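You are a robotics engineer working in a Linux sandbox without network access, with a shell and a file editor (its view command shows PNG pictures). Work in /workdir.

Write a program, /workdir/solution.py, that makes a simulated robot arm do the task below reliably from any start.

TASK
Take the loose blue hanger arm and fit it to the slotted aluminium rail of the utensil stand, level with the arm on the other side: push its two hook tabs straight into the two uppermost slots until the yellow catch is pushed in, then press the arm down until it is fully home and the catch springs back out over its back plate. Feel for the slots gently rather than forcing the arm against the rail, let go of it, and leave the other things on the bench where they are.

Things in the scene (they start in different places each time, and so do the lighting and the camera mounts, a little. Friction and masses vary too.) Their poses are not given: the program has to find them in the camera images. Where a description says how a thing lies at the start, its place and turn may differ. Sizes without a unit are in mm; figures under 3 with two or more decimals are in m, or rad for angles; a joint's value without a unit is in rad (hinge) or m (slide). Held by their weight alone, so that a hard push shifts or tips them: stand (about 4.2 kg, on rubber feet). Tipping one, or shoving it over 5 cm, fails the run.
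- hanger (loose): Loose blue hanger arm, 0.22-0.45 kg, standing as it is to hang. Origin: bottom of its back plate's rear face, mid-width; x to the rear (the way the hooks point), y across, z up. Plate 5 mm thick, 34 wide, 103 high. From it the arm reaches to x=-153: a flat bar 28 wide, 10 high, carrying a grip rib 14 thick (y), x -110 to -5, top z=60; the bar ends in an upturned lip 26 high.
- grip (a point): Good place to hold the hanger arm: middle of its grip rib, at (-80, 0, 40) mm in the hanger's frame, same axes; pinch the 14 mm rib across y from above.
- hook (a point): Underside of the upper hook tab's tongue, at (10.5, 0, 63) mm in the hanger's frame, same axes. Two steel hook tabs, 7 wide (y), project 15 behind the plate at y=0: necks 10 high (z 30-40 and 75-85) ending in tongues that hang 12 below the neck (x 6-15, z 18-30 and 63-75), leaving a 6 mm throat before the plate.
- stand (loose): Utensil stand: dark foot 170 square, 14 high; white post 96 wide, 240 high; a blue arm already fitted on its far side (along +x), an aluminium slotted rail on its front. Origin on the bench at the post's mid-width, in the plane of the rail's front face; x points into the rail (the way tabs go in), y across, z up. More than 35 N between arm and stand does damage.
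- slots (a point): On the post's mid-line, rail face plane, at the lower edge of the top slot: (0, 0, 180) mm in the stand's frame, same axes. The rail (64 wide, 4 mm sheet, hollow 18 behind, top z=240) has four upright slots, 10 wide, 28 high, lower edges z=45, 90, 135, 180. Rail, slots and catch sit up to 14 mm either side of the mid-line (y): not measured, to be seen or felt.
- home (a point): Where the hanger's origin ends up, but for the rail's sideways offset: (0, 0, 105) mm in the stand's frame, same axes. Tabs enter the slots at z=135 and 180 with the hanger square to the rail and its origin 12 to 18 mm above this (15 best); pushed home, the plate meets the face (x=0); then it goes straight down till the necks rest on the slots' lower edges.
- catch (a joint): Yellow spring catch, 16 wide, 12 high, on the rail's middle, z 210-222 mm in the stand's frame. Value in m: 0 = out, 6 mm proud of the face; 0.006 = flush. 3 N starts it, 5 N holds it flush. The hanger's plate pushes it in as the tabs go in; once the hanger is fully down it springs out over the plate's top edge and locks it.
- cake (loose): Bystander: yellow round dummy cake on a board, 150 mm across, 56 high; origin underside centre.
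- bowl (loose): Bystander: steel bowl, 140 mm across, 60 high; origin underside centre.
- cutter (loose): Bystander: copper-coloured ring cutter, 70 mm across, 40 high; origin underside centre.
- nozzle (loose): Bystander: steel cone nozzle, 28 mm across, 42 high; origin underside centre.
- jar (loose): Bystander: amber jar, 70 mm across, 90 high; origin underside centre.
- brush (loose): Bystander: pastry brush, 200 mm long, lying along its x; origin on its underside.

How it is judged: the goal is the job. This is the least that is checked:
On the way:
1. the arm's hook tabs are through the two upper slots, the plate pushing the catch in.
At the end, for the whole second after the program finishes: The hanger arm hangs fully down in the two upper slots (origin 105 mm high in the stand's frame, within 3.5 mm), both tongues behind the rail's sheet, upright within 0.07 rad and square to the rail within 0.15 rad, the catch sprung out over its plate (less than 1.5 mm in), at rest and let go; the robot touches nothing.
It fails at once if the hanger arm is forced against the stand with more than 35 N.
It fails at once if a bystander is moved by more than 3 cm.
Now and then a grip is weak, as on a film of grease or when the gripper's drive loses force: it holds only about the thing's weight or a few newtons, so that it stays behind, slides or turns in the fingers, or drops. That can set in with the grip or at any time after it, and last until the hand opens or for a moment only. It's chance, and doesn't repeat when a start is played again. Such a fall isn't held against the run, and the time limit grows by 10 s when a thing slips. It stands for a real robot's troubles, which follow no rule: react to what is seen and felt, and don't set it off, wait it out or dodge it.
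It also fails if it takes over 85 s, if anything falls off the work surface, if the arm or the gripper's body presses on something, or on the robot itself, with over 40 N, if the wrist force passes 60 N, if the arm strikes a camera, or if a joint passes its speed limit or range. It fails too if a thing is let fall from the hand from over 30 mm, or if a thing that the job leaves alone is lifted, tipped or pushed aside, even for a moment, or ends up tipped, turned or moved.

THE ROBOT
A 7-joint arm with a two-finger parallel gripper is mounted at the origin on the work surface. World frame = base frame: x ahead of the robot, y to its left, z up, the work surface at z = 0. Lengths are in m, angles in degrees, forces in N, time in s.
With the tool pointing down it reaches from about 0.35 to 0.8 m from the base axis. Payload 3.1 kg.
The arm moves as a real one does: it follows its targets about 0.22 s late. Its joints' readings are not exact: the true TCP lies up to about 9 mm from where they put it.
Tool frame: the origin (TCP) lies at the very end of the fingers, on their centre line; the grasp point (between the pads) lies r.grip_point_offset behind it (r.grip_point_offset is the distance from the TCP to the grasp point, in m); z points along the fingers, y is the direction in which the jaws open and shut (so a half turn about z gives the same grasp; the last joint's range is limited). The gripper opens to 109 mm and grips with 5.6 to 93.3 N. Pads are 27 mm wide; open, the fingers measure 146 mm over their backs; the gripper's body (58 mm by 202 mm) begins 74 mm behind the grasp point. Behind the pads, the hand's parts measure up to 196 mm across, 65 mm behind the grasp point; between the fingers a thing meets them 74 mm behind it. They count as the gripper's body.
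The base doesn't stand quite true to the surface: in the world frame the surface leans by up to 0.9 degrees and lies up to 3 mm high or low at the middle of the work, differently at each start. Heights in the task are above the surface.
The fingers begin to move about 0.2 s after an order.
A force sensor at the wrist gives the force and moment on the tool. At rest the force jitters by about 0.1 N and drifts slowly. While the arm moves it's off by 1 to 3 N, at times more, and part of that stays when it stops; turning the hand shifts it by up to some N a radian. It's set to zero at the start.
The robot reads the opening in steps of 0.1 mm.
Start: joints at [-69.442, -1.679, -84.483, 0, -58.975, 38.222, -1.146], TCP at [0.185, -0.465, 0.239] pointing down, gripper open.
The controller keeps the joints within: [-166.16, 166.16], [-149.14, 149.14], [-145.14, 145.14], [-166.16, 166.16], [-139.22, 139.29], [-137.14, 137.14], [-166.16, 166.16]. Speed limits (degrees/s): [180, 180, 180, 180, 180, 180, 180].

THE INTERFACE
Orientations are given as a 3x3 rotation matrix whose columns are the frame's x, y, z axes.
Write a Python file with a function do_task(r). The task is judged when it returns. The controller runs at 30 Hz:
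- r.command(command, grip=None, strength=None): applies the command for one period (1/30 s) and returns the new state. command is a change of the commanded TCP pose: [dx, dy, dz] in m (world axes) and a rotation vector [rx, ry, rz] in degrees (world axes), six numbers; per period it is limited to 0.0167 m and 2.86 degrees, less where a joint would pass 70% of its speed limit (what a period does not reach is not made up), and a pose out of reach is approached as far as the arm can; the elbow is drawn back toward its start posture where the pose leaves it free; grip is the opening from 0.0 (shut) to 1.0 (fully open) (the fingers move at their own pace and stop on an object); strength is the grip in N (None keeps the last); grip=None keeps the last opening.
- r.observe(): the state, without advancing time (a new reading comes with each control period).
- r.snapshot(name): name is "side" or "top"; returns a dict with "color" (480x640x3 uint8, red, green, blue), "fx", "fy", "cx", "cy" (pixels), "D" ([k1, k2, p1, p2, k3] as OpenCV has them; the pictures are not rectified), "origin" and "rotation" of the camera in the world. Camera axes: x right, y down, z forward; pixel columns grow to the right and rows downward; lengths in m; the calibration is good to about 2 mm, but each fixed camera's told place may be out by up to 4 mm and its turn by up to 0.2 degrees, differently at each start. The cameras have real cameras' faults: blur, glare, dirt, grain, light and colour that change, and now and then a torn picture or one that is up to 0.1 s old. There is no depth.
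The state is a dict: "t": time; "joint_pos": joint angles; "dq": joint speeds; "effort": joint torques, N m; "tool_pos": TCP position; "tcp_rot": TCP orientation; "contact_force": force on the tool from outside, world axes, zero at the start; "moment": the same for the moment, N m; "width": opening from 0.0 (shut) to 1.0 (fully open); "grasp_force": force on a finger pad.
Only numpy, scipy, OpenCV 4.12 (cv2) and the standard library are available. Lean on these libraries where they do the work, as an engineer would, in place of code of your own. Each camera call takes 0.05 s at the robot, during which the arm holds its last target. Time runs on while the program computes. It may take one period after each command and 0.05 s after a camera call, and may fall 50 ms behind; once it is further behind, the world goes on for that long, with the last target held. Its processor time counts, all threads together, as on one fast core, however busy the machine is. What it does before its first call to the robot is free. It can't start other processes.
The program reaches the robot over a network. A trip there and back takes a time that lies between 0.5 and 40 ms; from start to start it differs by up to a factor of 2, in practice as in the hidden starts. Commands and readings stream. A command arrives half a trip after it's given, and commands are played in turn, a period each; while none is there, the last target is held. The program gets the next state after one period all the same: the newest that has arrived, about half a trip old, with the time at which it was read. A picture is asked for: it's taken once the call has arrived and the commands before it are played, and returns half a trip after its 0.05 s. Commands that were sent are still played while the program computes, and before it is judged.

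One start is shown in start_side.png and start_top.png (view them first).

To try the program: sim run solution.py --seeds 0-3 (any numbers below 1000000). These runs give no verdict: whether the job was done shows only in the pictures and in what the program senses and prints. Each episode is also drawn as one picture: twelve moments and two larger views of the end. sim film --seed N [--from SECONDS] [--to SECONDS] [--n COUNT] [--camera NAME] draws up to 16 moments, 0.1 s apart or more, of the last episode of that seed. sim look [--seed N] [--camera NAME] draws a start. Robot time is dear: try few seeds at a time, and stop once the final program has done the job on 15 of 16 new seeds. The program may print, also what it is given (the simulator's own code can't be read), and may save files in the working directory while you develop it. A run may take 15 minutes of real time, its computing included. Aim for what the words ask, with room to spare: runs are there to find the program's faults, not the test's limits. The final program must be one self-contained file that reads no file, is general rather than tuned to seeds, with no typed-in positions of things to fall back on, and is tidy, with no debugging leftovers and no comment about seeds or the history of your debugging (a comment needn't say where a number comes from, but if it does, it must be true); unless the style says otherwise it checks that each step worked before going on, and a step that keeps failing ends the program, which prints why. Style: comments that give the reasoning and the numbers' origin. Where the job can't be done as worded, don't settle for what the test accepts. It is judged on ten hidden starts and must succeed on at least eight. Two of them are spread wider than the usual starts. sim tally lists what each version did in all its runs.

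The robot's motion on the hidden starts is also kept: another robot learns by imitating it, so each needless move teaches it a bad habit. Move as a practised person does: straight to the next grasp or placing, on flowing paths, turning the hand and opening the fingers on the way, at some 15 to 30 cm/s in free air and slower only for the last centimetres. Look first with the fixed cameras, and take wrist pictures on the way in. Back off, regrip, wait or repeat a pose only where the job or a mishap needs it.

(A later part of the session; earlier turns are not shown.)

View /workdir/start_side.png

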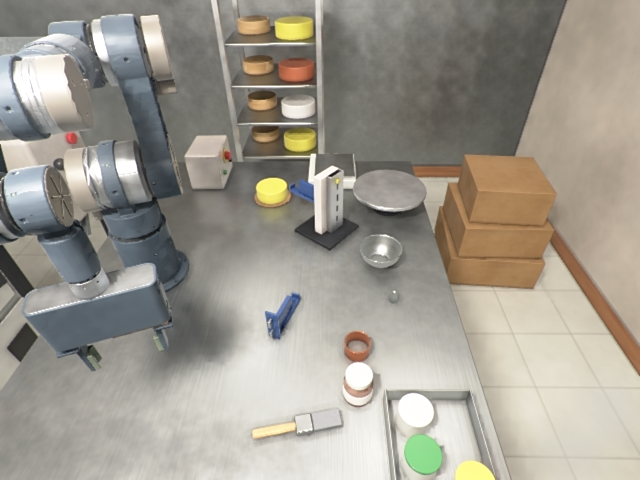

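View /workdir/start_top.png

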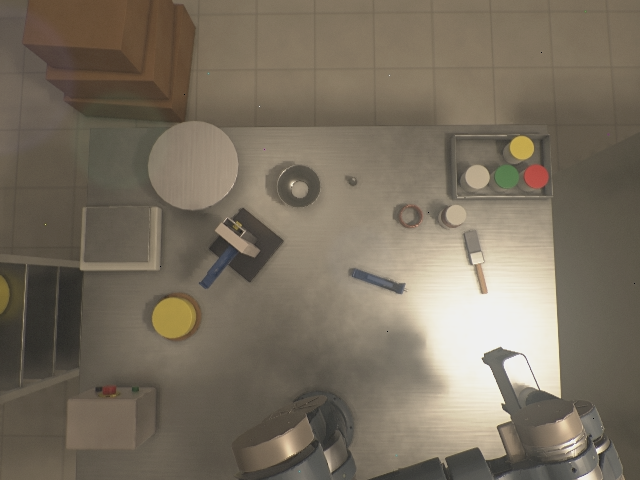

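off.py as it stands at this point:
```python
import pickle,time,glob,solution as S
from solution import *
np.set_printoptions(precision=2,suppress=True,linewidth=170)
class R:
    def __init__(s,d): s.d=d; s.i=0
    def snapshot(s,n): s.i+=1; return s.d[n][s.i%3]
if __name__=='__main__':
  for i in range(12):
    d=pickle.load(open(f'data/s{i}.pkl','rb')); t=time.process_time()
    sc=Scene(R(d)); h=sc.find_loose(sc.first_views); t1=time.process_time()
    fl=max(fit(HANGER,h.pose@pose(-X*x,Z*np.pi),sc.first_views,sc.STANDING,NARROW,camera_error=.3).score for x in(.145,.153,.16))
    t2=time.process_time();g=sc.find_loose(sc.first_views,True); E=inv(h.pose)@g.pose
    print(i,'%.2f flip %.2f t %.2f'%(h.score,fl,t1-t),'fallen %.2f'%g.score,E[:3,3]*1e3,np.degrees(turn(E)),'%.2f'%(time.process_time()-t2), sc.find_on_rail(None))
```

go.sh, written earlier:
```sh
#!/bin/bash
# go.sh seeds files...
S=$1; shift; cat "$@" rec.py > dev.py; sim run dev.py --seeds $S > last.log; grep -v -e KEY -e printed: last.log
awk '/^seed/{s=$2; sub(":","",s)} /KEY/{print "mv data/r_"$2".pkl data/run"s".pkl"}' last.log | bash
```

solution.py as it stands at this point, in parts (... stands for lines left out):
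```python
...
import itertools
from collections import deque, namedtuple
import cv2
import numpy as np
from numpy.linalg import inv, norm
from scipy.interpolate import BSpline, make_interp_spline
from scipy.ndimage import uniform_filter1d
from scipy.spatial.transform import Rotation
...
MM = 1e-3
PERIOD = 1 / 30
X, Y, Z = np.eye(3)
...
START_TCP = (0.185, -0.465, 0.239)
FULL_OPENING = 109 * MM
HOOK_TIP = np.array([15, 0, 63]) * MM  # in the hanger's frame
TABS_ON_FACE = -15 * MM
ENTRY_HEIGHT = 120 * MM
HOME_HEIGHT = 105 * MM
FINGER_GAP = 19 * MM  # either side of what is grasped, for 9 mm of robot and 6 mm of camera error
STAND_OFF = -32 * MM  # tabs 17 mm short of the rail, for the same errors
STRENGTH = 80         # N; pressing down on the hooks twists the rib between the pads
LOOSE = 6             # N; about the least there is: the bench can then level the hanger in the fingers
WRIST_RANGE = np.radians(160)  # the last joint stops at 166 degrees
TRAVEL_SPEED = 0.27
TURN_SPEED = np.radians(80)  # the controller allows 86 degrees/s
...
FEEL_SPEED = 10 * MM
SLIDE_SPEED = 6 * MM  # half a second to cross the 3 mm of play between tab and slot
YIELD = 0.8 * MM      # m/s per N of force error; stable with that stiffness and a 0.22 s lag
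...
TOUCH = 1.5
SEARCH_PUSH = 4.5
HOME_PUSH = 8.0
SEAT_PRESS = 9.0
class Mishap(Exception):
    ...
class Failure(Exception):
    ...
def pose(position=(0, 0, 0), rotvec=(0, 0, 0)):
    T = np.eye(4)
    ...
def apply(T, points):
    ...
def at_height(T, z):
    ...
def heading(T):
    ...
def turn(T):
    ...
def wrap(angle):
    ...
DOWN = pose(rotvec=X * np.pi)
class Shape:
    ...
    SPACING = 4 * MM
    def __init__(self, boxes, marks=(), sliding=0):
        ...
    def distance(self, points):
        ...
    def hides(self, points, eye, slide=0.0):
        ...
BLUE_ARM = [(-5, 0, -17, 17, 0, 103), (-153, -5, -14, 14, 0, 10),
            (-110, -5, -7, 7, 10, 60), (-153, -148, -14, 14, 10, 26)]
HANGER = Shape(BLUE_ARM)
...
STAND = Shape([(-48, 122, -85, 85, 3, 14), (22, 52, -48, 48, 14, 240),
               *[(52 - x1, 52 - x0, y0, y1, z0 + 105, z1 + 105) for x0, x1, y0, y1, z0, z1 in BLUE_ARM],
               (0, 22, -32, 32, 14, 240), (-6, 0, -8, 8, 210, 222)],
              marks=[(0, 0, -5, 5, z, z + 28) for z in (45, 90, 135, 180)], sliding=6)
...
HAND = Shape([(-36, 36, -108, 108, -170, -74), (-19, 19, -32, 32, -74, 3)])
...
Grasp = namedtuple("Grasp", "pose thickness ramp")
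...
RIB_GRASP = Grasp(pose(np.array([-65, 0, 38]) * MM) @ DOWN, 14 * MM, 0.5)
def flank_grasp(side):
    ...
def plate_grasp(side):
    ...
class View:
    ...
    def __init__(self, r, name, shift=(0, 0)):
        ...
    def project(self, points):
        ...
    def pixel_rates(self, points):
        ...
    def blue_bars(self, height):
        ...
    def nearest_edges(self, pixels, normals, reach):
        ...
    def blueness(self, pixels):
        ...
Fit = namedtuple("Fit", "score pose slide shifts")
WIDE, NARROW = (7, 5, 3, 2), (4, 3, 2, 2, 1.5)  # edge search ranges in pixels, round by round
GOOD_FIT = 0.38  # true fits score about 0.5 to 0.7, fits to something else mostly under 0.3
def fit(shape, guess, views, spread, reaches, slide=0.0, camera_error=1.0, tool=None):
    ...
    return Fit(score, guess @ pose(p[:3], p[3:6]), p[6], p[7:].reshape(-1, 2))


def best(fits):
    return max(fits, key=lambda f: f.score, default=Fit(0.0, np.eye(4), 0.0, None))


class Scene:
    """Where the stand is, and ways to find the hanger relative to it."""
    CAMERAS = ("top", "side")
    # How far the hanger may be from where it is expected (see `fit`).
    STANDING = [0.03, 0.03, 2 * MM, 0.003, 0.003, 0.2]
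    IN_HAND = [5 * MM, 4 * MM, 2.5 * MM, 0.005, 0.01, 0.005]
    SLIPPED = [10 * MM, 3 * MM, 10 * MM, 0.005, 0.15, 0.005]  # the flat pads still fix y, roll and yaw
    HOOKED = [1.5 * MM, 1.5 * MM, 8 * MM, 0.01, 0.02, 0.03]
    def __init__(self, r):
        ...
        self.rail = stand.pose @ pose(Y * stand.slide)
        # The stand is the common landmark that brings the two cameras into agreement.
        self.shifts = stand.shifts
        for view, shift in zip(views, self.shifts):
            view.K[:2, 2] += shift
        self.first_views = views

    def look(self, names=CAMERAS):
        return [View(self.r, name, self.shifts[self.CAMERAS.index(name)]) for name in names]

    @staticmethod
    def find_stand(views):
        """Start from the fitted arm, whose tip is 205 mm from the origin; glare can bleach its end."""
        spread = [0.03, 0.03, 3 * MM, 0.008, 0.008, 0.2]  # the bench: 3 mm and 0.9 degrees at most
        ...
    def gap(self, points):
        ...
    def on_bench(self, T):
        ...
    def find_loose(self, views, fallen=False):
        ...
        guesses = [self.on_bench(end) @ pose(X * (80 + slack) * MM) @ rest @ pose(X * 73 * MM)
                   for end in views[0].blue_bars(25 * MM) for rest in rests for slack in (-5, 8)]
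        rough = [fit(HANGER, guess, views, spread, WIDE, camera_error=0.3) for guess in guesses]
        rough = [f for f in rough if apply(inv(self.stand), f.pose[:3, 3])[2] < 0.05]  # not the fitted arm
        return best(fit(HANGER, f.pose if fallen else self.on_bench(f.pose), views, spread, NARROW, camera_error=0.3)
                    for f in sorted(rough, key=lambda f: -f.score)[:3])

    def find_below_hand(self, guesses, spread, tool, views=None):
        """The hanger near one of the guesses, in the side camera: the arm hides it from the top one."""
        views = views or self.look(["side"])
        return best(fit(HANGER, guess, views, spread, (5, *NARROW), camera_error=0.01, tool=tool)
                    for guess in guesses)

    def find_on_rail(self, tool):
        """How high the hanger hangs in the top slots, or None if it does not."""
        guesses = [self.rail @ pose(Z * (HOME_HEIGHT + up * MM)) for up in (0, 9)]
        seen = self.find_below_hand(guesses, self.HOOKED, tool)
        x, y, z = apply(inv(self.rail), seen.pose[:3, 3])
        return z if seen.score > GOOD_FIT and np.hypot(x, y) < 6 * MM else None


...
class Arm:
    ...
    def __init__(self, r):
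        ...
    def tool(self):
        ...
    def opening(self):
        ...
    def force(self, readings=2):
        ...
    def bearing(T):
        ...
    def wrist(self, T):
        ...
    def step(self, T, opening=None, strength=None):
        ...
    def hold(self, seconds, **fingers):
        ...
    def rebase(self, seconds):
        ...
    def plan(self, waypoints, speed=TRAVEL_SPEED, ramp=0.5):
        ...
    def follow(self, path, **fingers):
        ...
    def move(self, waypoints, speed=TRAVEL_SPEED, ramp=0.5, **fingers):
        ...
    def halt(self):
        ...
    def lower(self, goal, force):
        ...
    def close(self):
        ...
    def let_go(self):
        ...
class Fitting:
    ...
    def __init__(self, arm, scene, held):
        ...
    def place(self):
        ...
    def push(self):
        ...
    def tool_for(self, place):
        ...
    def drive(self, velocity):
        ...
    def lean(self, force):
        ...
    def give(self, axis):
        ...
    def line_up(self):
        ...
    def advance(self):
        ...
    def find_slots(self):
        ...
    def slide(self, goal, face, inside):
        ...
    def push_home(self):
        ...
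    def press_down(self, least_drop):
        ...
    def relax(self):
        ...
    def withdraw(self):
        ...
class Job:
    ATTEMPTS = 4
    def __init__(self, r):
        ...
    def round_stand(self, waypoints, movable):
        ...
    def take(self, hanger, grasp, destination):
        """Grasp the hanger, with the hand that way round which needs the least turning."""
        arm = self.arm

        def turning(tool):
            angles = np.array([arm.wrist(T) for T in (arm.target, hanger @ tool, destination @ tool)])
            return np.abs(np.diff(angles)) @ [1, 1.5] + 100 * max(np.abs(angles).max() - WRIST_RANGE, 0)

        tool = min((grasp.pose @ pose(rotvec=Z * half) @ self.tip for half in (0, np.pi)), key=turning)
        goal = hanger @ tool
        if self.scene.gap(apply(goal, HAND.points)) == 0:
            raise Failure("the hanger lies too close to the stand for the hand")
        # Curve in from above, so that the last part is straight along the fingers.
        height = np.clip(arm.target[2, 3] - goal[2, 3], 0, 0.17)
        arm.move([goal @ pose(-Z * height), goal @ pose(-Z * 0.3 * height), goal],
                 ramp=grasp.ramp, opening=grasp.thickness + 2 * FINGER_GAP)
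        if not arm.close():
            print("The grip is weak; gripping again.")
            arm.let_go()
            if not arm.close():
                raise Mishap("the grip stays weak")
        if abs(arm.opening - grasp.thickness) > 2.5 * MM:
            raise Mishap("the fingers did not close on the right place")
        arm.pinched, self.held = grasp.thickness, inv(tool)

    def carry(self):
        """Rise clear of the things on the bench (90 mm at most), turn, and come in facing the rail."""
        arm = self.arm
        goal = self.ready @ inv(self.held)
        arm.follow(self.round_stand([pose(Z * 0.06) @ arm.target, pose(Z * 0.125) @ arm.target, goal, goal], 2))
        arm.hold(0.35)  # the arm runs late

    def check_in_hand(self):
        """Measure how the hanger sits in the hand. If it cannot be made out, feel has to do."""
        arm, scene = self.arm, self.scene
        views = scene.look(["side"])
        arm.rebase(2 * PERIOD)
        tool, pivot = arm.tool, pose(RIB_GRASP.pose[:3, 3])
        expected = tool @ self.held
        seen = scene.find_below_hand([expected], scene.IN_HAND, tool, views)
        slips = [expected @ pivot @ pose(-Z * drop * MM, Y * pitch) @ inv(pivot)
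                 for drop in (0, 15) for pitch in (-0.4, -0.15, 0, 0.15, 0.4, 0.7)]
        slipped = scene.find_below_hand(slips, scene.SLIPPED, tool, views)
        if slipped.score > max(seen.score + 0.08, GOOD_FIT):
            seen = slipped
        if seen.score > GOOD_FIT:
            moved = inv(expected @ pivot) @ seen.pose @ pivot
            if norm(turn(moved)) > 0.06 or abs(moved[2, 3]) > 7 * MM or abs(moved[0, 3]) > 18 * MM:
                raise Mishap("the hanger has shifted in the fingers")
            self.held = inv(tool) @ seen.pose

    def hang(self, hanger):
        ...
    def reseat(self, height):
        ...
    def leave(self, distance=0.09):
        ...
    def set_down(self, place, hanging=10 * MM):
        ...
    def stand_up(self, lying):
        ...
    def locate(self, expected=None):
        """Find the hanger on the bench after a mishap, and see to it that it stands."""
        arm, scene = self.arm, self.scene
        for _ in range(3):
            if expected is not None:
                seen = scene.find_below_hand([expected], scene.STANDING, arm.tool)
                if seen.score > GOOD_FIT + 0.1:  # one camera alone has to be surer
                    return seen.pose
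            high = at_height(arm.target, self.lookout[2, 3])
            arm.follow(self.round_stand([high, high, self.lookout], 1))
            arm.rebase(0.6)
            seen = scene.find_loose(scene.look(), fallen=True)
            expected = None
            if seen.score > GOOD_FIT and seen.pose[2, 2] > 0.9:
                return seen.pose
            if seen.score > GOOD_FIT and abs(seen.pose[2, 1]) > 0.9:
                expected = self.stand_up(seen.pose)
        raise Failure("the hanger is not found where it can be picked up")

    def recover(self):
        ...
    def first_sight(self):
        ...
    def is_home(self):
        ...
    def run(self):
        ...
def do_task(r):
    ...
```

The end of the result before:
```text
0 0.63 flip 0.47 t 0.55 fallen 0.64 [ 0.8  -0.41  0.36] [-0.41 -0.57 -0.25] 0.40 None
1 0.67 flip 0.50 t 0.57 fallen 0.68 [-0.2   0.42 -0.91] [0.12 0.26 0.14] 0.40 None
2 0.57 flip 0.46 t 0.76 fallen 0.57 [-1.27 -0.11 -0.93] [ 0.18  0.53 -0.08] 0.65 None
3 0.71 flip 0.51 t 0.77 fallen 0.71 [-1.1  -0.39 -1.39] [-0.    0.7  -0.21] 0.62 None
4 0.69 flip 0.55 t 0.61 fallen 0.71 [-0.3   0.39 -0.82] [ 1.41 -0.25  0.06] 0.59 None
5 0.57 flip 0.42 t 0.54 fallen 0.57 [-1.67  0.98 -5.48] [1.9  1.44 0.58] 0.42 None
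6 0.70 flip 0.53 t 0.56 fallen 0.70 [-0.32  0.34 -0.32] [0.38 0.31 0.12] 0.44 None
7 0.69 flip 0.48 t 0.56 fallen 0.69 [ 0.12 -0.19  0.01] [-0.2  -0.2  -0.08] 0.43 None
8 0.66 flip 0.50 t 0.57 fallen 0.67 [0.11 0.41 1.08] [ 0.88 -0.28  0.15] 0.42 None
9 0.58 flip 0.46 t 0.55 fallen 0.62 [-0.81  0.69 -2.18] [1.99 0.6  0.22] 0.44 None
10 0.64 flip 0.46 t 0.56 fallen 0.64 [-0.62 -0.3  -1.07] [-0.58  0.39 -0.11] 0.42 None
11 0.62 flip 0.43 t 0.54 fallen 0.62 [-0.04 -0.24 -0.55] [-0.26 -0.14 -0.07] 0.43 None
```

```bash
cd /workdir; cat > trace.py <<'E'

np.set_printoptions(precision=1,suppress=True,linewidth=170)
def _wrapF(cls,name):
    f=getattr(cls,name)
    def g(s,*a,**k):
        try:
            out=None; out=f(s,*a,**k); return out
        finally:
            print(' ',name,'' if out is None else out,'t=%.1f'%s.arm.state['t'],s.place*1e3,s.push)
            NOTES.setdefault('ev',[]).append((name,s.arm.state['t'],s.place)); NOTES.update(rail=s.rail,held=s.held,zero=s.zero,sight=s.sight)
    setattr(cls,name,g)
for _n in('advance','push_home','press_down','withdraw'): _wrapF(Fitting,_n)
def _wrapS(name):
    f=getattr(Scene,name)
    def g(s,*a,**k):
        o=f(s,*a,**k); L=inv(s.rail)@o.pose
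        print(' ',name,'t=%.1f'%s.r.observe()['t'],'%.2f'%o.score,L[:3,3]*1e3,Rotation.from_matrix(L[:3,:3]).as_euler('ZYX',degrees=True), ('stand %s %d'%(s.stand[:3,3]*1e3,np.degrees(heading(s.stand)))) if name=='find_loose' else '')
        NOTES.setdefault('fits',[]).append((name,tuple(o),a[:3] if name!='find_loose' else None,len(s.r.shots))); NOTES.update(stand=s.stand,shifts=s.shifts,rail=s.rail); return o
    setattr(Scene,name,g)
for _n in ('find_loose','find_below_hand'): _wrapS(_n)
def _wrapJ(name):
    f=getattr(Job,name)
    def g(s,*a,**k):
        try: return f(s,*a,**k)
        finally: print(' ',name,'t=%.1f'%s.arm.state['t'],'w=%.1f'%(s.arm.opening*1e3),s.arm.state['joint_pos'].round(0),s.arm.force())
    setattr(Job,name,g)
for _n in ('take','set_down'): _wrapJ(_n)
E
cat > injA.py <<'E'

# stays behind: the pads do not bite during the first lift
_carry=Job.carry
def _c(s):
    Job.carry=_carry; r=s.arm.r; cmd=r.command; z0=s.arm.tool[2,3]
    def c(x,grip=None,strength=None):
        if s.arm.tool[2,3]>z0+.036: r.command=cmd; return cmd(x,grip=0)
        return {**cmd(x,grip=16/109),'grasp_force':80}
    r.command=c; s.arm.hold(.3); _carry(s)
Job.carry=_c
E
cat > injB.py <<'E'

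# feeble grip from the first touch of the rail until the hand opens
_lu=Fitting.line_up
def _l(s):
    Fitting.line_up=_lu; r=s.arm.r; cmd=r.command
    def c(x,grip=None,strength=None):
        if grip: r.command=cmd; return cmd(x,grip=grip,strength=strength)
        return {**cmd(x,strength=5.6),'grasp_force':80}
    r.command=c; _lu(s)
Fitting.line_up=_l
E
cat > injC.py <<'E'

# tips the hanger onto its side from just above the bench
_carry=Job.carry
def _c(s):
    Job.carry=_carry; a=s.arm; H=a.target@s.held
    side=1 if (inv(H)@s.scene.stand)[1,3]*0+H[0,1]>0 else -1
    up=pose(Z*.016)@H
    a.move([up@inv(s.held)]); a.move([up@pose(rotvec=X*side*.65)@inv(s.held)]); a.hold(.4); a.pinched=None
    a.hold(.8,opening=.109); a.move([a.target@pose(-Z*.1)]); a.move([pose(Z*.15)@H@inv(s.held)]); raise Mishap('test topple')
Job.carry=_c
E
./go.sh 6 solution.py trace.py injA.py; ./go.sh 7 solution.py trace.py injB.py; ./go.sh 11 solution.py trace.py injC.py
```

```text
seed 6: ran (22.29 s, 0.81 s of it while the program computed)
  peaks (forces smoothed over 0.04 s; joint_speed as a share of its limit): {'wrist_N': 12.75, 'joint_speed': 0.42}
      find_loose t=1.1 0.70 [-239.1    6.7   -0.2] [-149.6    0.     0. ] stand [468.5 116.6   0.5] 128
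      take t=4.6 w=13.6 [ -7.  16. -92.   0. -47.  26.  14.] [-2.1 -0.8  0.7]
    Mishap: the grip has lost its force.
      find_below_hand t=7.8 0.59 [-240.9    9.3   -0.9] [-150.4    0.     0.1] 
      take t=9.5 w=13.6 [ -8.  16. -92.   0. -47.  26.  15.] [-1.6 -0.7  0.6]
      find_below_hand t=12.9 0.63 [-36.7  -1.7 119.1] [-0.   0.  -0.1] 
      find_below_hand t=13.0 0.67 [-38.5  -3.  108.8] [-0.1  4.6 -0. ] 
      advance  t=15.8 [ -2.6   0.1 119.2] [ 2.3 -0.3  0.4]
      push_home  t=17.8 [  3.7   0.1 119.2] [7.  0.4 1. ]
      press_down  t=19.4 [  4.1  -0.2 104.5] [  4.8  -1.5 -15.6]
      find_below_hand t=20.9 0.56 [  0.3   0.7 101.7] [-0.   0.1 -0. ] 
    The hanger is home in the top slots.
seed 6 drawn, picture: /workdir/pics/film_25_6.png
1 run
seed 7: ran (44.33 s, 0.68 s of it while the program computed)
  peaks (forces smoothed over 0.04 s; joint_speed as a share of its limit): {'wrist_N': 10.82, 'joint_speed': 0.41}
      find_loose t=0.9 0.69 [-82.7 328.   -0.2] [161.7  -0.   -0. ] stand [642.4 194.3   2.4] 140
      take t=4.3 w=13.6 [  -8.    4. -105.    0.  -51.   20.   50.] [-0.4 -0.2  1.5]
      find_below_hand t=8.2 0.68 [-42.5   2.7 115.4] [-0.  -0.1  0.1] 
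      find_below_hand t=8.3 0.72 [-42.4   0.2 110.8] [-0.   1.3  0.1] 
      advance  t=10.3 [-12.6  -1.  121.1] [1.8 0.  0.3]
      advance  t=11.6 [ -3.4  -2.9 121.6] [ 2.3 -0.4  0.2]
      push_home  t=13.0 [  0.7  -3.  121.9] [ 7.3 -1.   0.6]
      press_down  t=17.0 [ -1.7  -4.6 103.6] [ 7.8 -0.2 -4.7]
    Mishap: the hanger does not go fully down.
      withdraw True t=19.1 [-29.   -4.9 104.4] [ 0.4 -0.   0.3]
      find_below_hand t=19.3 0.35 [  0.7   0.5 111.2] [-1.8  0.  -0.1] 
      set_down t=28.6 w=52.0 [ -9.  -3. -97.   0. -57.  29.  48.] [-0.7  0.4  0.7]
      find_below_hand t=28.8 0.64 [-86.2 333.8  -0.6] [161.2  -0.   -0. ] 
      take t=30.3 w=13.6 [  -8.    4. -105.    0.  -51.   21.   49.] [-0.3  0.5  0.9]
      find_below_hand t=34.3 0.71 [-43.5   3.2 116.5] [ 0.1  0.  -0. ] 
      find_below_hand t=34.3 0.73 [-42.5  -0.8 111.1] [ 0.   1.1 -0. ] 
      advance  t=37.1 [ -4.4  -0.9 121.1] [ 1.5 -0.2  0.1]
      push_home  t=39.5 [  1.7  -1.  121.1] [ 7.2 -0.3  1. ]
      press_down  t=41.4 [  2.   -1.6 105. ] [  4.5  -1.9 -14. ]
      find_below_hand t=43.0 0.58 [ -0.1  -0.  103.8] [ 0.5 -0.4 -0.1] 
    The hanger is home in the top slots.
seed 7 drawn, picture: /workdir/pics/film_26_7.png
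1 run
seed 11: ran (24.92 s, 0.55 s of it while the program computed)
  peaks (forces smoothed over 0.04 s; joint_speed as a share of its limit): {'wrist_N': 11.18, 'joint_speed': 0.57}
      find_loose t=0.9 0.62 [-207.5  336.9   -0.6] [101.9  -0.   -0. ] stand [568.7 117.4  -0.1] 143
      take t=4.1 w=13.6 [-21.  24. -82.  -0. -44.  30. -86.] [0.5 1.3 4.2]
    Mishap: test topple.
      find_below_hand t=10.4 0.61 [-212.5  335.6   -0.9] [102.7  -0.   -0. ] 
      take t=12.1 w=13.6 [-21.  26. -79.  -0. -44.  31. -87.] [-0.2  1.5  9.2]
      find_below_hand t=15.0 0.61 [-41.4   3.  119.7] [-0.  -0.3 -0.9] 
      find_below_hand t=15.0 0.61 [-38.9  -1.5 115.6] [ 0.  -0.8 -0.9] 
      advance  t=17.0 [-12.3  -0.5 119.7] [ 1.8 -0.2  0.6]
      advance  t=18.6 [ -3.6  -4.4 118.4] [ 1.9 -0.4  0.5]
      push_home  t=20.5 [  2.7  -4.2 118.2] [ 7.1 -0.9  1.4]
      press_down  t=22.0 [  2.9  -4.9 105.1] [  4.2  -1.5 -13.8]
      find_below_hand t=23.6 0.59 [ -0.2  -0.4 106.1] [ 0.1 -0.5 -0.2] 
    The hanger is home in the top slots.
seed 11 drawn, picture: /workdir/pics/film_27_11.png
1 run
```

```bash
cd /workdir; cat > a3.py <<'E'
import pickle,sys
from solution import *
from off import R
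np.set_printoptions(precision=1,suppress=True,linewidth=170)
ims=[]
for sd in (1,11,7,3,4,2):
    d=pickle.load(open(f'data/run{sd}.pkl','rb'));N=d['notes']
    f=[f for f in N['fits'] if f[0] in('find_near','find_below_hand')][-2]; k=f[3]
    v=View(R({'side':[x[2] for x in d['shots'][k-3:k]]}),'side',N['shifts'][1])
    tool=f[2][-1]; ev={e[0]:e[2] for e in N['ev']}
    err=np.array([ev['push_home'][0],ev['push_home'][1],ev['press_down'][2]-.1046])
    H=tool@N['held']; Ht=pose(-N['rail'][:3,:3]@err)@H; print(sd,err*1e3)
    c=v.project(apply(H,[[-.075,0,.02]]))[0].astype(int);h=32;s=9
    im=v.image[c[1]-h:c[1]+h,c[0]-h:c[0]+h,::-1]; im=cv2.resize(np.clip(im*130/im.mean(),0,255).astype(np.uint8),None,fx=s,fy=s,interpolation=cv2.INTER_CUBIC)
    for sh,T,col in((HANGER,H,(0,255,0)),(HANGER,Ht,(0,0,255)),(STAND,N['stand'],(0,255,255))):
        sl=(inv(N['stand'])@N['rail'])[1,3]; P=sh.points+np.outer(sh.slides,Y*sl)
        W=apply(T,P); m=~sh.hides(P,apply(inv(T),v.eye),sl)&~HAND.hides(apply(inv(tool),W),apply(inv(tool),v.eye))
        for p in v.project(W[m]): cv2.circle(im,tuple(np.round((p-c+h+.5)*s-.5).astype(int)),1,col,-1)
    ims.append(im)
cv2.imwrite('pics/a.png',np.vstack([np.hstack(ims[:3]),np.hstack(ims[3:])]))
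E
python3 a3.py
```

View /workdir/pics/a.png

```text
1 [ 2.  -3.4 -0.4]
11 [ 2.7 -4.2  0.5]
7 [ 1.7 -1.   0.4]
3 [ 3.8 -0.4  1.2]
4 [ 4.  -0.3 -1.5]
2 [0.6 2.7 2.8]
```

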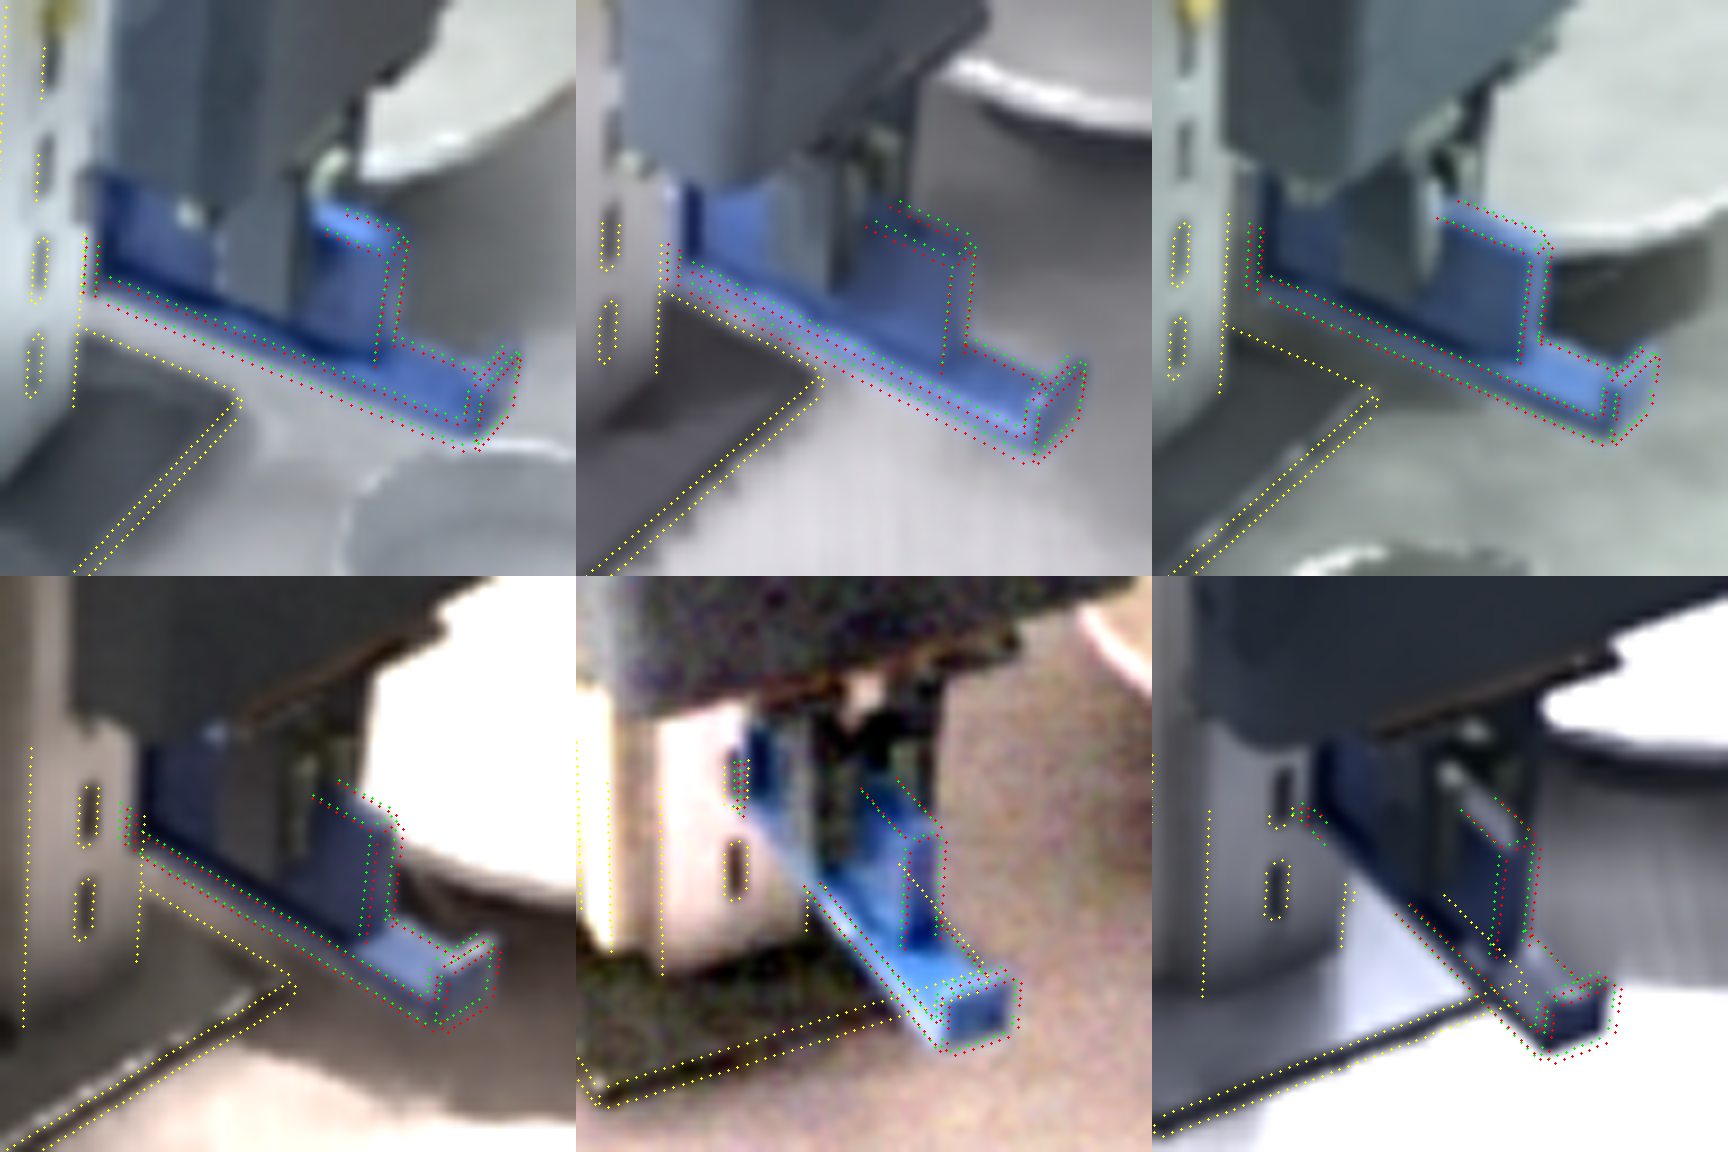

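```bash
cd /workdir; cat > a4.py <<'E'
import pickle,sys
from solution import *
from off import R
np.set_printoptions(precision=1,suppress=True,linewidth=170)
C=[]
for sd in map(int,sys.argv[1:]):
    d=pickle.load(open(f'data/run{sd}.pkl','rb'));N=d['notes']
    F=[f for f in N['fits'] if f[0]=='find_near']
    if F: f=F[0]; exp=f[2][0]
    else: f=[f for f in N['fits'] if f[0]=='find_below_hand' and len(f[2][0])==1 and f[2][1][0]<.02][-1]; exp=f[2][0][0]
    k=f[3]; v=View(R({'side':[x[2] for x in d['shots'][k-3:k]]}),'side',N['shifts'][1])
    tool=f[2][-1]; ev={e[0]:e[2] for e in N['ev']}
    err=np.array([ev['push_home'][0],ev['push_home'][1],ev['press_down'][2]-.1046])
    Ht=inv(N['rail'])@tool@N['held']; tr=Ht[:3,3]-err
    print(sd,'blind err',((inv(N['rail'])@exp)[:3,3]-tr)*1e3,'used',err*1e3)
    C.append((v,exp,tool,N['rail'],tr))
for sp in ([5,4,2.5,5,10,5],[5,4,1.5,5,10,5],[5,3,2,5,5,5],[6,2.5,2,5,5,3],[5,3,1,3,3,3]):
  for dv in (0,-.3,-.5):
    E=[]
    for v,exp,tool,rail,tr in C:
        v.K[1,2]+=dv; o=fit(HANGER,exp,[v],np.array(sp)*MM,(5,*NARROW),camera_error=.01,tool=tool); v.K[1,2]-=dv
        E.append(((inv(rail)@o.pose)[:3,3]-tr)*1e3)
    E=np.array(E);print(sp,dv,E.mean(0),E.std(0),E[:,1])
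E
python3 a4.py 0 1 2 3 4 5 6 7 11
sed -i 's/X\*side\*.65/X*side*.8/; s/a.hold(.8,opening=.109); a.move(\[a.target@pose(-Z\*.1)\])/a.hold(.3,opening=.03); a.move([a.target@pose(-Z*.1)],opening=.1)/; s/Z\*.016/Z*.028/' injC.py; sed -i 's/a.move(\[up@pose(rotvec/a.move([up@pose(rotvec/' injC.py; cat injC.py
```

```text
0 blind err [ 3.2 -0.5  1.5] used [ 0.2 -0.2  0.8]
1 blind err [-0.  -5.4  0.8] used [ 2.  -3.4 -0.4]
2 blind err [1.  4.9 2.2] used [0.6 2.7 2.8]
3 blind err [ 8.2 -2.5  2.5] used [ 3.8 -0.4  1.2]
4 blind err [ 9.5 -1.8 -0.4] used [ 4.  -0.3 -1.5]
5 blind err [ 7.8 -1.5  0.3] used [ 2.3 -0.3 -0.1]
6 blind err [8.6 1.3 1.1] used [ 3.7  0.1 -0.1]
7 blind err [13.2 -4.1  3.9] used [ 1.7 -1.   0.4]
11 blind err [10.2 -8.   3.2] used [ 2.7 -4.2  0.5]
[5, 4, 2.5, 5, 10, 5] 0 [ 2.5 -1.4  0.2] [1.3 1.8 1.3] [-0.7 -4.2  1.5 -1.9 -1.2 -0.7  0.1 -1.  -4.2]
[5, 4, 2.5, 5, 10, 5] -0.3 [ 1.9 -0.8 -0.2] [1.2 1.7 1.3] [-0.3 -3.5  2.1 -1.  -0.8 -0.1  0.6 -0.2 -3.5]
[5, 4, 2.5, 5, 10, 5] -0.5 [ 1.7 -1.2 -0. ] [1.4 3.5 1.7] [ -0.1  -3.    2.4  -0.6  -0.5   0.3   1.    0.3 -10.4]
[5, 4, 1.5, 5, 10, 5] 0 [ 2.1 -0.7  1. ] [1.2 1.6 1.2] [-0.4 -3.8  1.4 -1.3 -0.8  0.1  0.5  0.9 -2.9]
[5, 4, 1.5, 5, 10, 5] -0.3 [1.3 0.1 0.8] [1.1 1.6 1.2] [ 0.1 -2.9  2.  -0.3 -0.2  0.8  1.1  2.  -2. ]
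[5, 4, 1.5, 5, 10, 5] -0.5 [ 1.1 -0.4  0.9] [1.5 3.8 1.4] [  0.5  -2.2   2.4   0.4   0.2   1.2   1.6   2.6 -10.4]
[5, 3, 2, 5, 5, 5] 0 [ 2.5 -1.9  0.8] [1.4 3.6 1.7] [ -0.5  -4.3   1.8  -1.7  -0.9  -0.3   0.4  -0.7 -11.2]
[5, 3, 2, 5, 5, 5] -0.3 [ 1.8 -1.3  0.5] [1.4 3.6 1.7] [ -0.1  -3.6   2.4  -0.9  -0.5   0.3   0.9  -0.  -10.5]
[5, 3, 2, 5, 5, 5] -0.5 [ 1.4 -0.9  0.3] [1.4 3.5 1.7] [  0.2  -3.1   2.7  -0.4  -0.2   0.7   1.3   0.5 -10. ]
[6, 2.5, 2, 5, 5, 3] 0 [ 2.3 -1.8  0.9] [1.3 3.5 1.8] [ -0.4  -4.5   2.2  -1.7  -1.   -0.2   0.6  -1.1 -10.5]
[6, 2.5, 2, 5, 5, 3] -0.3 [ 1.6 -1.3  0.5] [1.3 3.5 1.8] [  0.   -3.9   2.6  -0.9  -0.5   0.3   1.2  -0.4 -10.1]
[6, 2.5, 2, 5, 5, 3] -0.5 [ 1.2 -0.9  0.3] [1.3 3.5 1.8] [ 0.3 -3.4  2.9 -0.5 -0.1  0.7  1.4  0.  -9.7]
[5, 3, 1, 3, 3, 3] 0 [ 2.1 -1.5  1.4] [1.4 4.  1.4] [ -0.2  -3.9   1.5  -1.1  -0.4   0.6   0.7   1.4 -11.9]
[5, 3, 1, 3, 3, 3] -0.3 [ 1.2 -0.6  1.3] [1.5 3.9 1.3] [  0.5  -2.9   2.1   0.1   0.2   1.3   1.4   2.4 -10.9]
[5, 3, 1, 3, 3, 3] -0.5 [ 0.7 -0.1  1.2] [1.5 3.9 1.3] [  0.8  -2.2   2.5   0.7   0.6   1.8   1.9   3.1 -10.3]

# tips the hanger onto its side from just above the bench
_carry=Job.carry
def _c(s):
    Job.carry=_carry; a=s.arm; H=a.target@s.held
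    side=1 if (inv(H)@s.scene.stand)[1,3]*0+H[0,1]>0 else -1
    up=pose(Z*.028)@H
    a.move([up@inv(s.held)]); a.move([up@pose(rotvec=X*side*.8)@inv(s.held)]); a.hold(.4); a.pinched=None
    a.hold(.3,opening=.03); a.move([a.target@pose(-Z*.1)],opening=.1); a.move([pose(Z*.15)@H@inv(s.held)]); raise Mishap('test topple')
Job.carry=_c
```

```bash
cd /workdir; cat > ed.py <<'E'
s=open('solution.py').read()
def rep(a,b):
    global s
    assert s.count(a)==1,(s.count(a),a)
    s=s.replace(a,b)
def between(a,b,new):
    global s
    i=s.index(a); j=s.index(b,i) if b else len(s)
    s=s[:i]+new+s[j:]
def save(): open('solution.py','w').write(s)
E
python3 - <<'E'
from ed import *
between("        arm, scene = self.arm, self.scene\n        views = scene.look([\"side\"])","    def hang(",'''        arm = self.arm
        views = self.scene.look_below_hand()
        arm.rebase(2 * PERIOD)
        expected = arm.tool @ self.held
        seen = self.scene.find_held(expected, arm.tool, views)
        if seen.score > GOOD_FIT:
            # These limits lie beyond what the errors of robot and cameras can explain.
            moved = inv(expected @ RIB_GRASP.pose) @ seen.pose @ RIB_GRASP.pose
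            if norm(turn(moved)) > 0.07 or abs(moved[2, 3]) > 9 * MM or abs(moved[0, 3]) > 25 * MM:
                raise Mishap("the hanger has shifted in the fingers")
            self.held = inv(arm.tool) @ seen.pose

''')
between("    def find_below_hand","    def find_on_rail",'''    def look_below_hand(self):
        """Only the side camera sees under the arm. Checked against touch, its fits of a
        hanger at the rail lie about 0.4 pixels too high."""
        return [View(self.r, "side", self.shifts[1] + [0, -0.4])]

    def find_below_hand(self, guesses, spread, tool, views=None):
        views = views or self.look_below_hand()
        return best(fit(HANGER, guess, views, spread, NARROW, camera_error=0.01, tool=tool) for guess in guesses)

    def find_held(self, expected, tool, views):
        """The hanger in the fingers: as it was grasped, unless a slipped pose fits clearly better."""
        nearby = [expected @ pose(np.array([x, y, 0]) * MM) for x in (-9, 0, 9) for y in (-7, 0, 7)]
        seen = self.find_below_hand(nearby, self.IN_HAND, tool, views)
        pivot = pose(RIB_GRASP.pose[:3, 3])
        slips = [expected @ pivot @ pose(-Z * drop * MM, Y * pitch) @ inv(pivot)
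                 for drop in (0, 15) for pitch in (-0.4, -0.15, 0, 0.15, 0.4, 0.7)]
        slipped = self.find_below_hand(slips, self.SLIPPED, tool, views)
        return slipped if slipped.score > seen.score + 0.08 else seen

''')
rep('''    def look(self, names=CAMERAS):
        return [View(self.r, name, self.shifts[self.CAMERAS.index(name)]) for name in names]''','''    def look(self):
        return [View(self.r, name, shift) for name, shift in zip(("top", "side"), self.shifts)]''')
rep('''    CAMERAS = ("top", "side")\n''','')
rep("IN_HAND = [5 * MM, 4 * MM, 2.5 * MM,","IN_HAND = [10 * MM, 8 * MM, 2 * MM,")
rep("scene.find_below_hand([expected], scene.STANDING, arm.tool)","scene.find_below_hand(around(expected), scene.STANDING, arm.tool)")
rep('''        nearby = [expected @ pose(np.array([x, y, 0]) * MM) for x in (-9, 0, 9) for y in (-7, 0, 7)]
        seen = self.find_below_hand(nearby,''','''        seen = self.find_below_hand(around(expected),''')
rep('''class Scene:
''','''def around(T):
    """Guesses that cover the robot's error, since from afar a fit can settle on the wrong edge."""
    return [T @ pose(np.array([x, y, 0]) * MM) for x in (-9, 0, 9) for y in (-7, 0, 7)]


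class Scene:
''')
save()
E
./go.sh 11 solution.py trace.py injC.py;  ./go.sh 12-19 solution.py trace.py | grep -v drawn
```

```text
seed 11: ran (26.78 s, 1.0 s of it while the program computed)
  peaks (forces smoothed over 0.04 s; joint_speed as a share of its limit): {'wrist_N': 12.3, 'joint_speed': 0.55}
      find_loose t=0.9 0.62 [-207.5  336.9   -0.6] [101.9  -0.   -0. ] stand [568.7 117.4  -0.1] 143
      take t=4.1 w=13.6 [-21.  24. -82.  -0. -44.  30. -86.] [0.5 1.3 4.3]
    Mishap: the hanger slipped out of the fingers.
      find_below_hand t=7.3 0.34 [-215.2  336.6   -0.6] [100.6  -0.    0. ] 
      find_loose t=11.2 0.63 [-231.3  331.4   -1.3] [107.3   0.5  -0.6] stand [568.7 117.4  -0.1] 143
      take t=14.5 w=13.6 [-22.  28. -78.   0. -43.  32. -92.] [0.3 2.  1.8]
      find_below_hand t=17.4 0.60 [-42.1   7.3 120. ] [-0.1 -0.  -0. ] 
      find_below_hand t=17.4 0.62 [-37.8  -0.5 112.3] [-0.1  0.1  0. ] 
      advance  t=20.2 [ -4.8  -0.4 119.7] [ 1.7 -0.3  0.3]
      push_home  t=22.2 [  1.3  -0.4 119.7] [ 7.1 -0.5  0.6]
      press_down  t=23.8 [  1.2  -1.  105.3] [  4.7  -2.1 -14.1]
      find_below_hand t=25.4 0.58 [ -0.1  -0.3 104.8] [-0.3 -0.8  0.2] 
    The hanger is home in the top slots.
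seed 11 drawn, picture: /workdir/pics/film_28_11.png
1 run
seed 12: ran (16.13 s, 0.61 s of it while the program computed)
  peaks (forces smoothed over 0.04 s; joint_speed as a share of its limit): {'wrist_N': 12.69, 'joint_speed': 0.27}
      find_loose t=0.9 0.69 [-206.   186.1   -0. ] [-49.1  -0.   -0. ] stand [640.  184.1  -0.5] 122
      take t=4.3 w=13.6 [-15.  23. -83.  -0. -44.  29. -89.] [1.2 0.1 2. ]
      find_below_hand t=6.9 0.59 [-30.9   3.2 119.2] [-0.1 -0.   0. ] 
      find_below_hand t=7.0 0.59 [-29.1   1.  115.5] [-0.1  0.6  0. ] 
      advance  t=9.5 [ -4.   -0.5 119.9] [ 2.3 -0.4  0.1]
      push_home  t=11.4 [  2.1  -0.5 119.9] [ 7.2 -0.8  0.8]
      press_down  t=13.2 [  2.   -1.3 104.5] [  6.3  -2.8 -12.6]
      find_below_hand t=14.8 0.52 [ -0.6  -0.4 105.9] [-0.2 -0.6 -0.1] 
    The hanger is home in the top slots.
seed 13: ran (17.65 s, 0.59 s of it while the program computed)
  peaks (forces smoothed over 0.04 s; joint_speed as a share of its limit): {'wrist_N': 32.29, 'joint_speed': 0.53}
      find_loose t=0.9 0.48 [-276.1  203.2   -0.5] [97.5  0.   0. ] stand [597.4 131.8   0.2] 124
      take t=4.5 w=13.6 [-15.  35. -68.  -0. -40.  37. -57.] [ 2.3 -0.3 12.9]
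      find_below_hand t=7.2 0.43 [-37.4   0.1 118.9] [-0.  -0.2 -0. ] 
      find_below_hand t=7.3 0.43 [-35.   -2.1 115.6] [ 0.  -0.3 -0. ] 
      advance  t=8.7 [-16.4  -0.4 119.6] [ 1.5 -0.  -0. ]
      advance  t=11.4 [ -7.7   1.6 121.6] [ 1.7 -0.1  0.5]
      push_home  t=13.2 [ -1.5   1.2 122.3] [ 7.2 -0.6  0.4]
      press_down  t=14.8 [ -1.3   0.5 108.5] [  5.3  -1.7 -12.7]
      find_below_hand t=16.3 0.44 [ -0.3   0.  104.8] [ 0.  -1.  -0.1] 
    The hanger is home in the top slots.
seed 14: ran (16.94 s, 0.6 s of it while the program computed)
  peaks (forces smoothed over 0.04 s; joint_speed as a share of its limit): {'wrist_N': 11.4, 'joint_speed': 0.32}
      find_loose t=0.9 0.69 [ -0.3 237.3  -1. ] [43.9  0.  -0.1] stand [577.   73.3  -2.2] 141
      take t=4.2 w=13.6 [ -13.    9. -100.   -0.  -49.   22.  -19.] [-0.4  1.   0.9]
      find_below_hand t=6.9 0.71 [-36.4   5.  119.1] [-0.  0. -0.] 
      find_below_hand t=6.9 0.71 [-33.2  -1.3 112.4] [-0.   0.4  0. ] 
      advance  t=8.5 [-15.4  -0.6 120.2] [ 1.7 -0.6 -0.1]
      advance  t=10.4 [ -6.5   3.8 120.2] [1.9 0.9 0.4]
      push_home  t=12.3 [ -0.4   3.7 120.2] [ 7.2 -1.  -0.2]
      press_down  t=14.1 [ -0.5   3.1 104.8] [  5.1  -1.9 -13.9]
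      find_below_hand t=15.6 0.62 [  0.4   0.1 100.8] [-0.1 -0.6 -0. ] 
    The hanger is home in the top slots.
seed 15: ran (17.04 s, 0.61 s of it while the program computed)
  peaks (forces smoothed over 0.04 s; joint_speed as a share of its limit): {'wrist_N': 12.33, 'joint_speed': 0.52}
      find_loose t=1.0 0.54 [-319.8  285.7    0.8] [138.6  -0.   -0.1] stand [599.5 176.3   0.3] 118
      take t=4.3 w=13.6 [-21.  16. -92.   1. -47.  26. -98.] [-2.  -2.   7.5]
      find_below_hand t=7.6 0.62 [-46.    5.1 119. ] [-0. -0. -0.] 
      find_below_hand t=7.7 0.63 [-38.5  -0.  112.5] [-0.  -0.5 -0. ] 
      advance  t=9.4 [-15.9  -0.5 119.9] [ 1.7 -0.2  0.2]
      advance  t=10.7 [ -7.2   1.2 120. ] [ 2.7 -0.2  0.3]
      push_home  t=12.6 [ -1.    1.3 119.9] [ 7.1 -0.2  1. ]
      press_down  t=14.1 [ -0.8   0.7 106.7] [  5.2  -2.4 -13. ]
      find_below_hand t=15.7 0.55 [ -0.8  -1.  105.1] [-0.1 -0.6 -0.1] 
    The hanger is home in the top slots.
seed 16: ran (17.38 s, 0.56 s of it while the program computed)
  peaks (forces smoothed over 0.04 s; joint_speed as a share of its limit): {'wrist_N': 11.59, 'joint_speed': 0.38}
      find_loose t=0.9 0.71 [-309.6  336.9    0.2] [165.2  -0.   -0. ] stand [621.4 211.9   1. ] 127
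      take t=4.0 w=13.6 [-20.  15. -92.  -0. -47.  25.  48.] [-0.8  0.2  1.2]
      find_below_hand t=8.0 0.60 [-50.7   7.3 118.6] [-0.1  0.   0. ] 
      find_below_hand t=8.0 0.61 [-42.6  -0.8 109.4] [-0.   0.2  0. ] 
      advance  t=10.8 [ -7.1  -0.1 119.9] [ 2.6 -1.3  0. ]
      push_home  t=12.8 [ -0.9  -0.1 119.9] [ 7.2 -0.7  1.1]
      press_down  t=14.5 [ -0.5  -0.3 105.3] [  6.2  -3.1 -12.7]
      find_below_hand t=16.1 0.55 [ -0.8  -0.9 103. ] [-0.  -0.8  0. ] 
    The hanger is home in the top slots.
seed 17: ran (15.47 s, 0.5 s of it while the program computed)
  peaks (forces smoothed over 0.04 s; joint_speed as a share of its limit): {'wrist_N': 13.34, 'joint_speed': 0.28}
      find_loose t=0.8 0.49 [-105.1  167.7   -1.7] [20.5 -0.  -0. ] stand [548.7  87.3   0.8] 127
      take t=4.2 w=13.6 [-15.  18. -90.   0. -46.  26.  17.] [-0.5  0.2  0.9]
      find_below_hand t=6.4 0.61 [-33.1   3.7 119.2] [-0.1 -0.2 -0. ] 
      find_below_hand t=6.4 0.61 [-28.9  -0.5 113.9] [-0.1 -0.2 -0. ] 
      advance  t=8.9 [ -5.1  -0.5 119.9] [ 2.2 -0.3  0.7]
      push_home  t=10.9 [  1.2  -0.5 119.8] [ 7.1 -0.5 -0.1]
      press_down  t=12.6 [  1.2  -0.8 104.4] [  5.1  -2.8 -14.2]
      find_below_hand t=14.2 0.56 [ -0.4  -0.3 103.6] [-0.  -0.9 -0.2] 
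    The hanger is home in the top slots.
seed 18: ran (16.41 s, 0.52 s of it while the program computed)
  peaks (forces smoothed over 0.04 s; joint_speed as a share of its limit): {'wrist_N': 11.75, 'joint_speed': 0.47}
      find_loose t=0.9 0.69 [-187.8  320.7   -0.9] [64.9 -0.  -0.1] stand [608.  140.2   3.4] 119
      take t=3.9 w=13.6 [-23.   9. -99.   0. -49.  22. -27.] [-0.1 -1.   1.2]
      find_below_hand t=6.5 0.62 [-37.1   4.3 119.8] [-0.   0.1  0. ] 
      find_below_hand t=6.6 0.64 [-32.   -0.4 109.5] [-0.  2.  0.] 
      advance  t=8.2 [-13.7  -0.6 119.9] [ 1.6 -0.3 -0.2]
      advance  t=10.1 [ -4.9   3.1 119.1] [ 1.6  1.6 -0.2]
      push_home  t=12.0 [  1.2   3.  119.1] [ 7.1 -1.2  0.6]
      press_down  t=13.5 [  1.1   1.9 105.3] [  6.1  -2.9 -14. ]
      find_below_hand t=15.1 0.59 [ -0.2   0.  104. ] [-0.4 -0.3 -0.1] 
    The hanger is home in the top slots.
seed 19: ran (16.42 s, 0.63 s of it while the program computed)
  peaks (forces smoothed over 0.04 s; joint_speed as a share of its limit): {'wrist_N': 12.36, 'joint_speed': 0.52}
      find_loose t=1.0 0.51 [-417.3  322.9   -0.3] [99.5 -0.  -0. ] stand [565.4 237.5   1. ] 119
      take t=4.1 w=13.6 [-25.  23. -84.   1. -44.  29. -64.] [-0.9 -0.3  4.4]
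      find_below_hand t=7.2 0.58 [-42.3   0.2 119.2] [-0.  0. -0.] 
      find_below_hand t=7.2 0.59 [-41.5  -1.2 114.3] [-0.   1.6 -0. ] 
      advance  t=9.8 [ -6.3  -0.3 119.8] [ 2.4 -0.4  0.1]
      push_home  t=11.9 [  0.   -0.2 119.6] [ 7.1 -0.7  0.4]
      press_down  t=13.5 [  0.2  -0.8 105.7] [  6.2  -3.3 -14.2]
      find_below_hand t=15.1 0.53 [ -0.5  -0.8 102.8] [ 0.1 -0.4 -0. ] 
    The hanger is home in the top slots.
8 run
```

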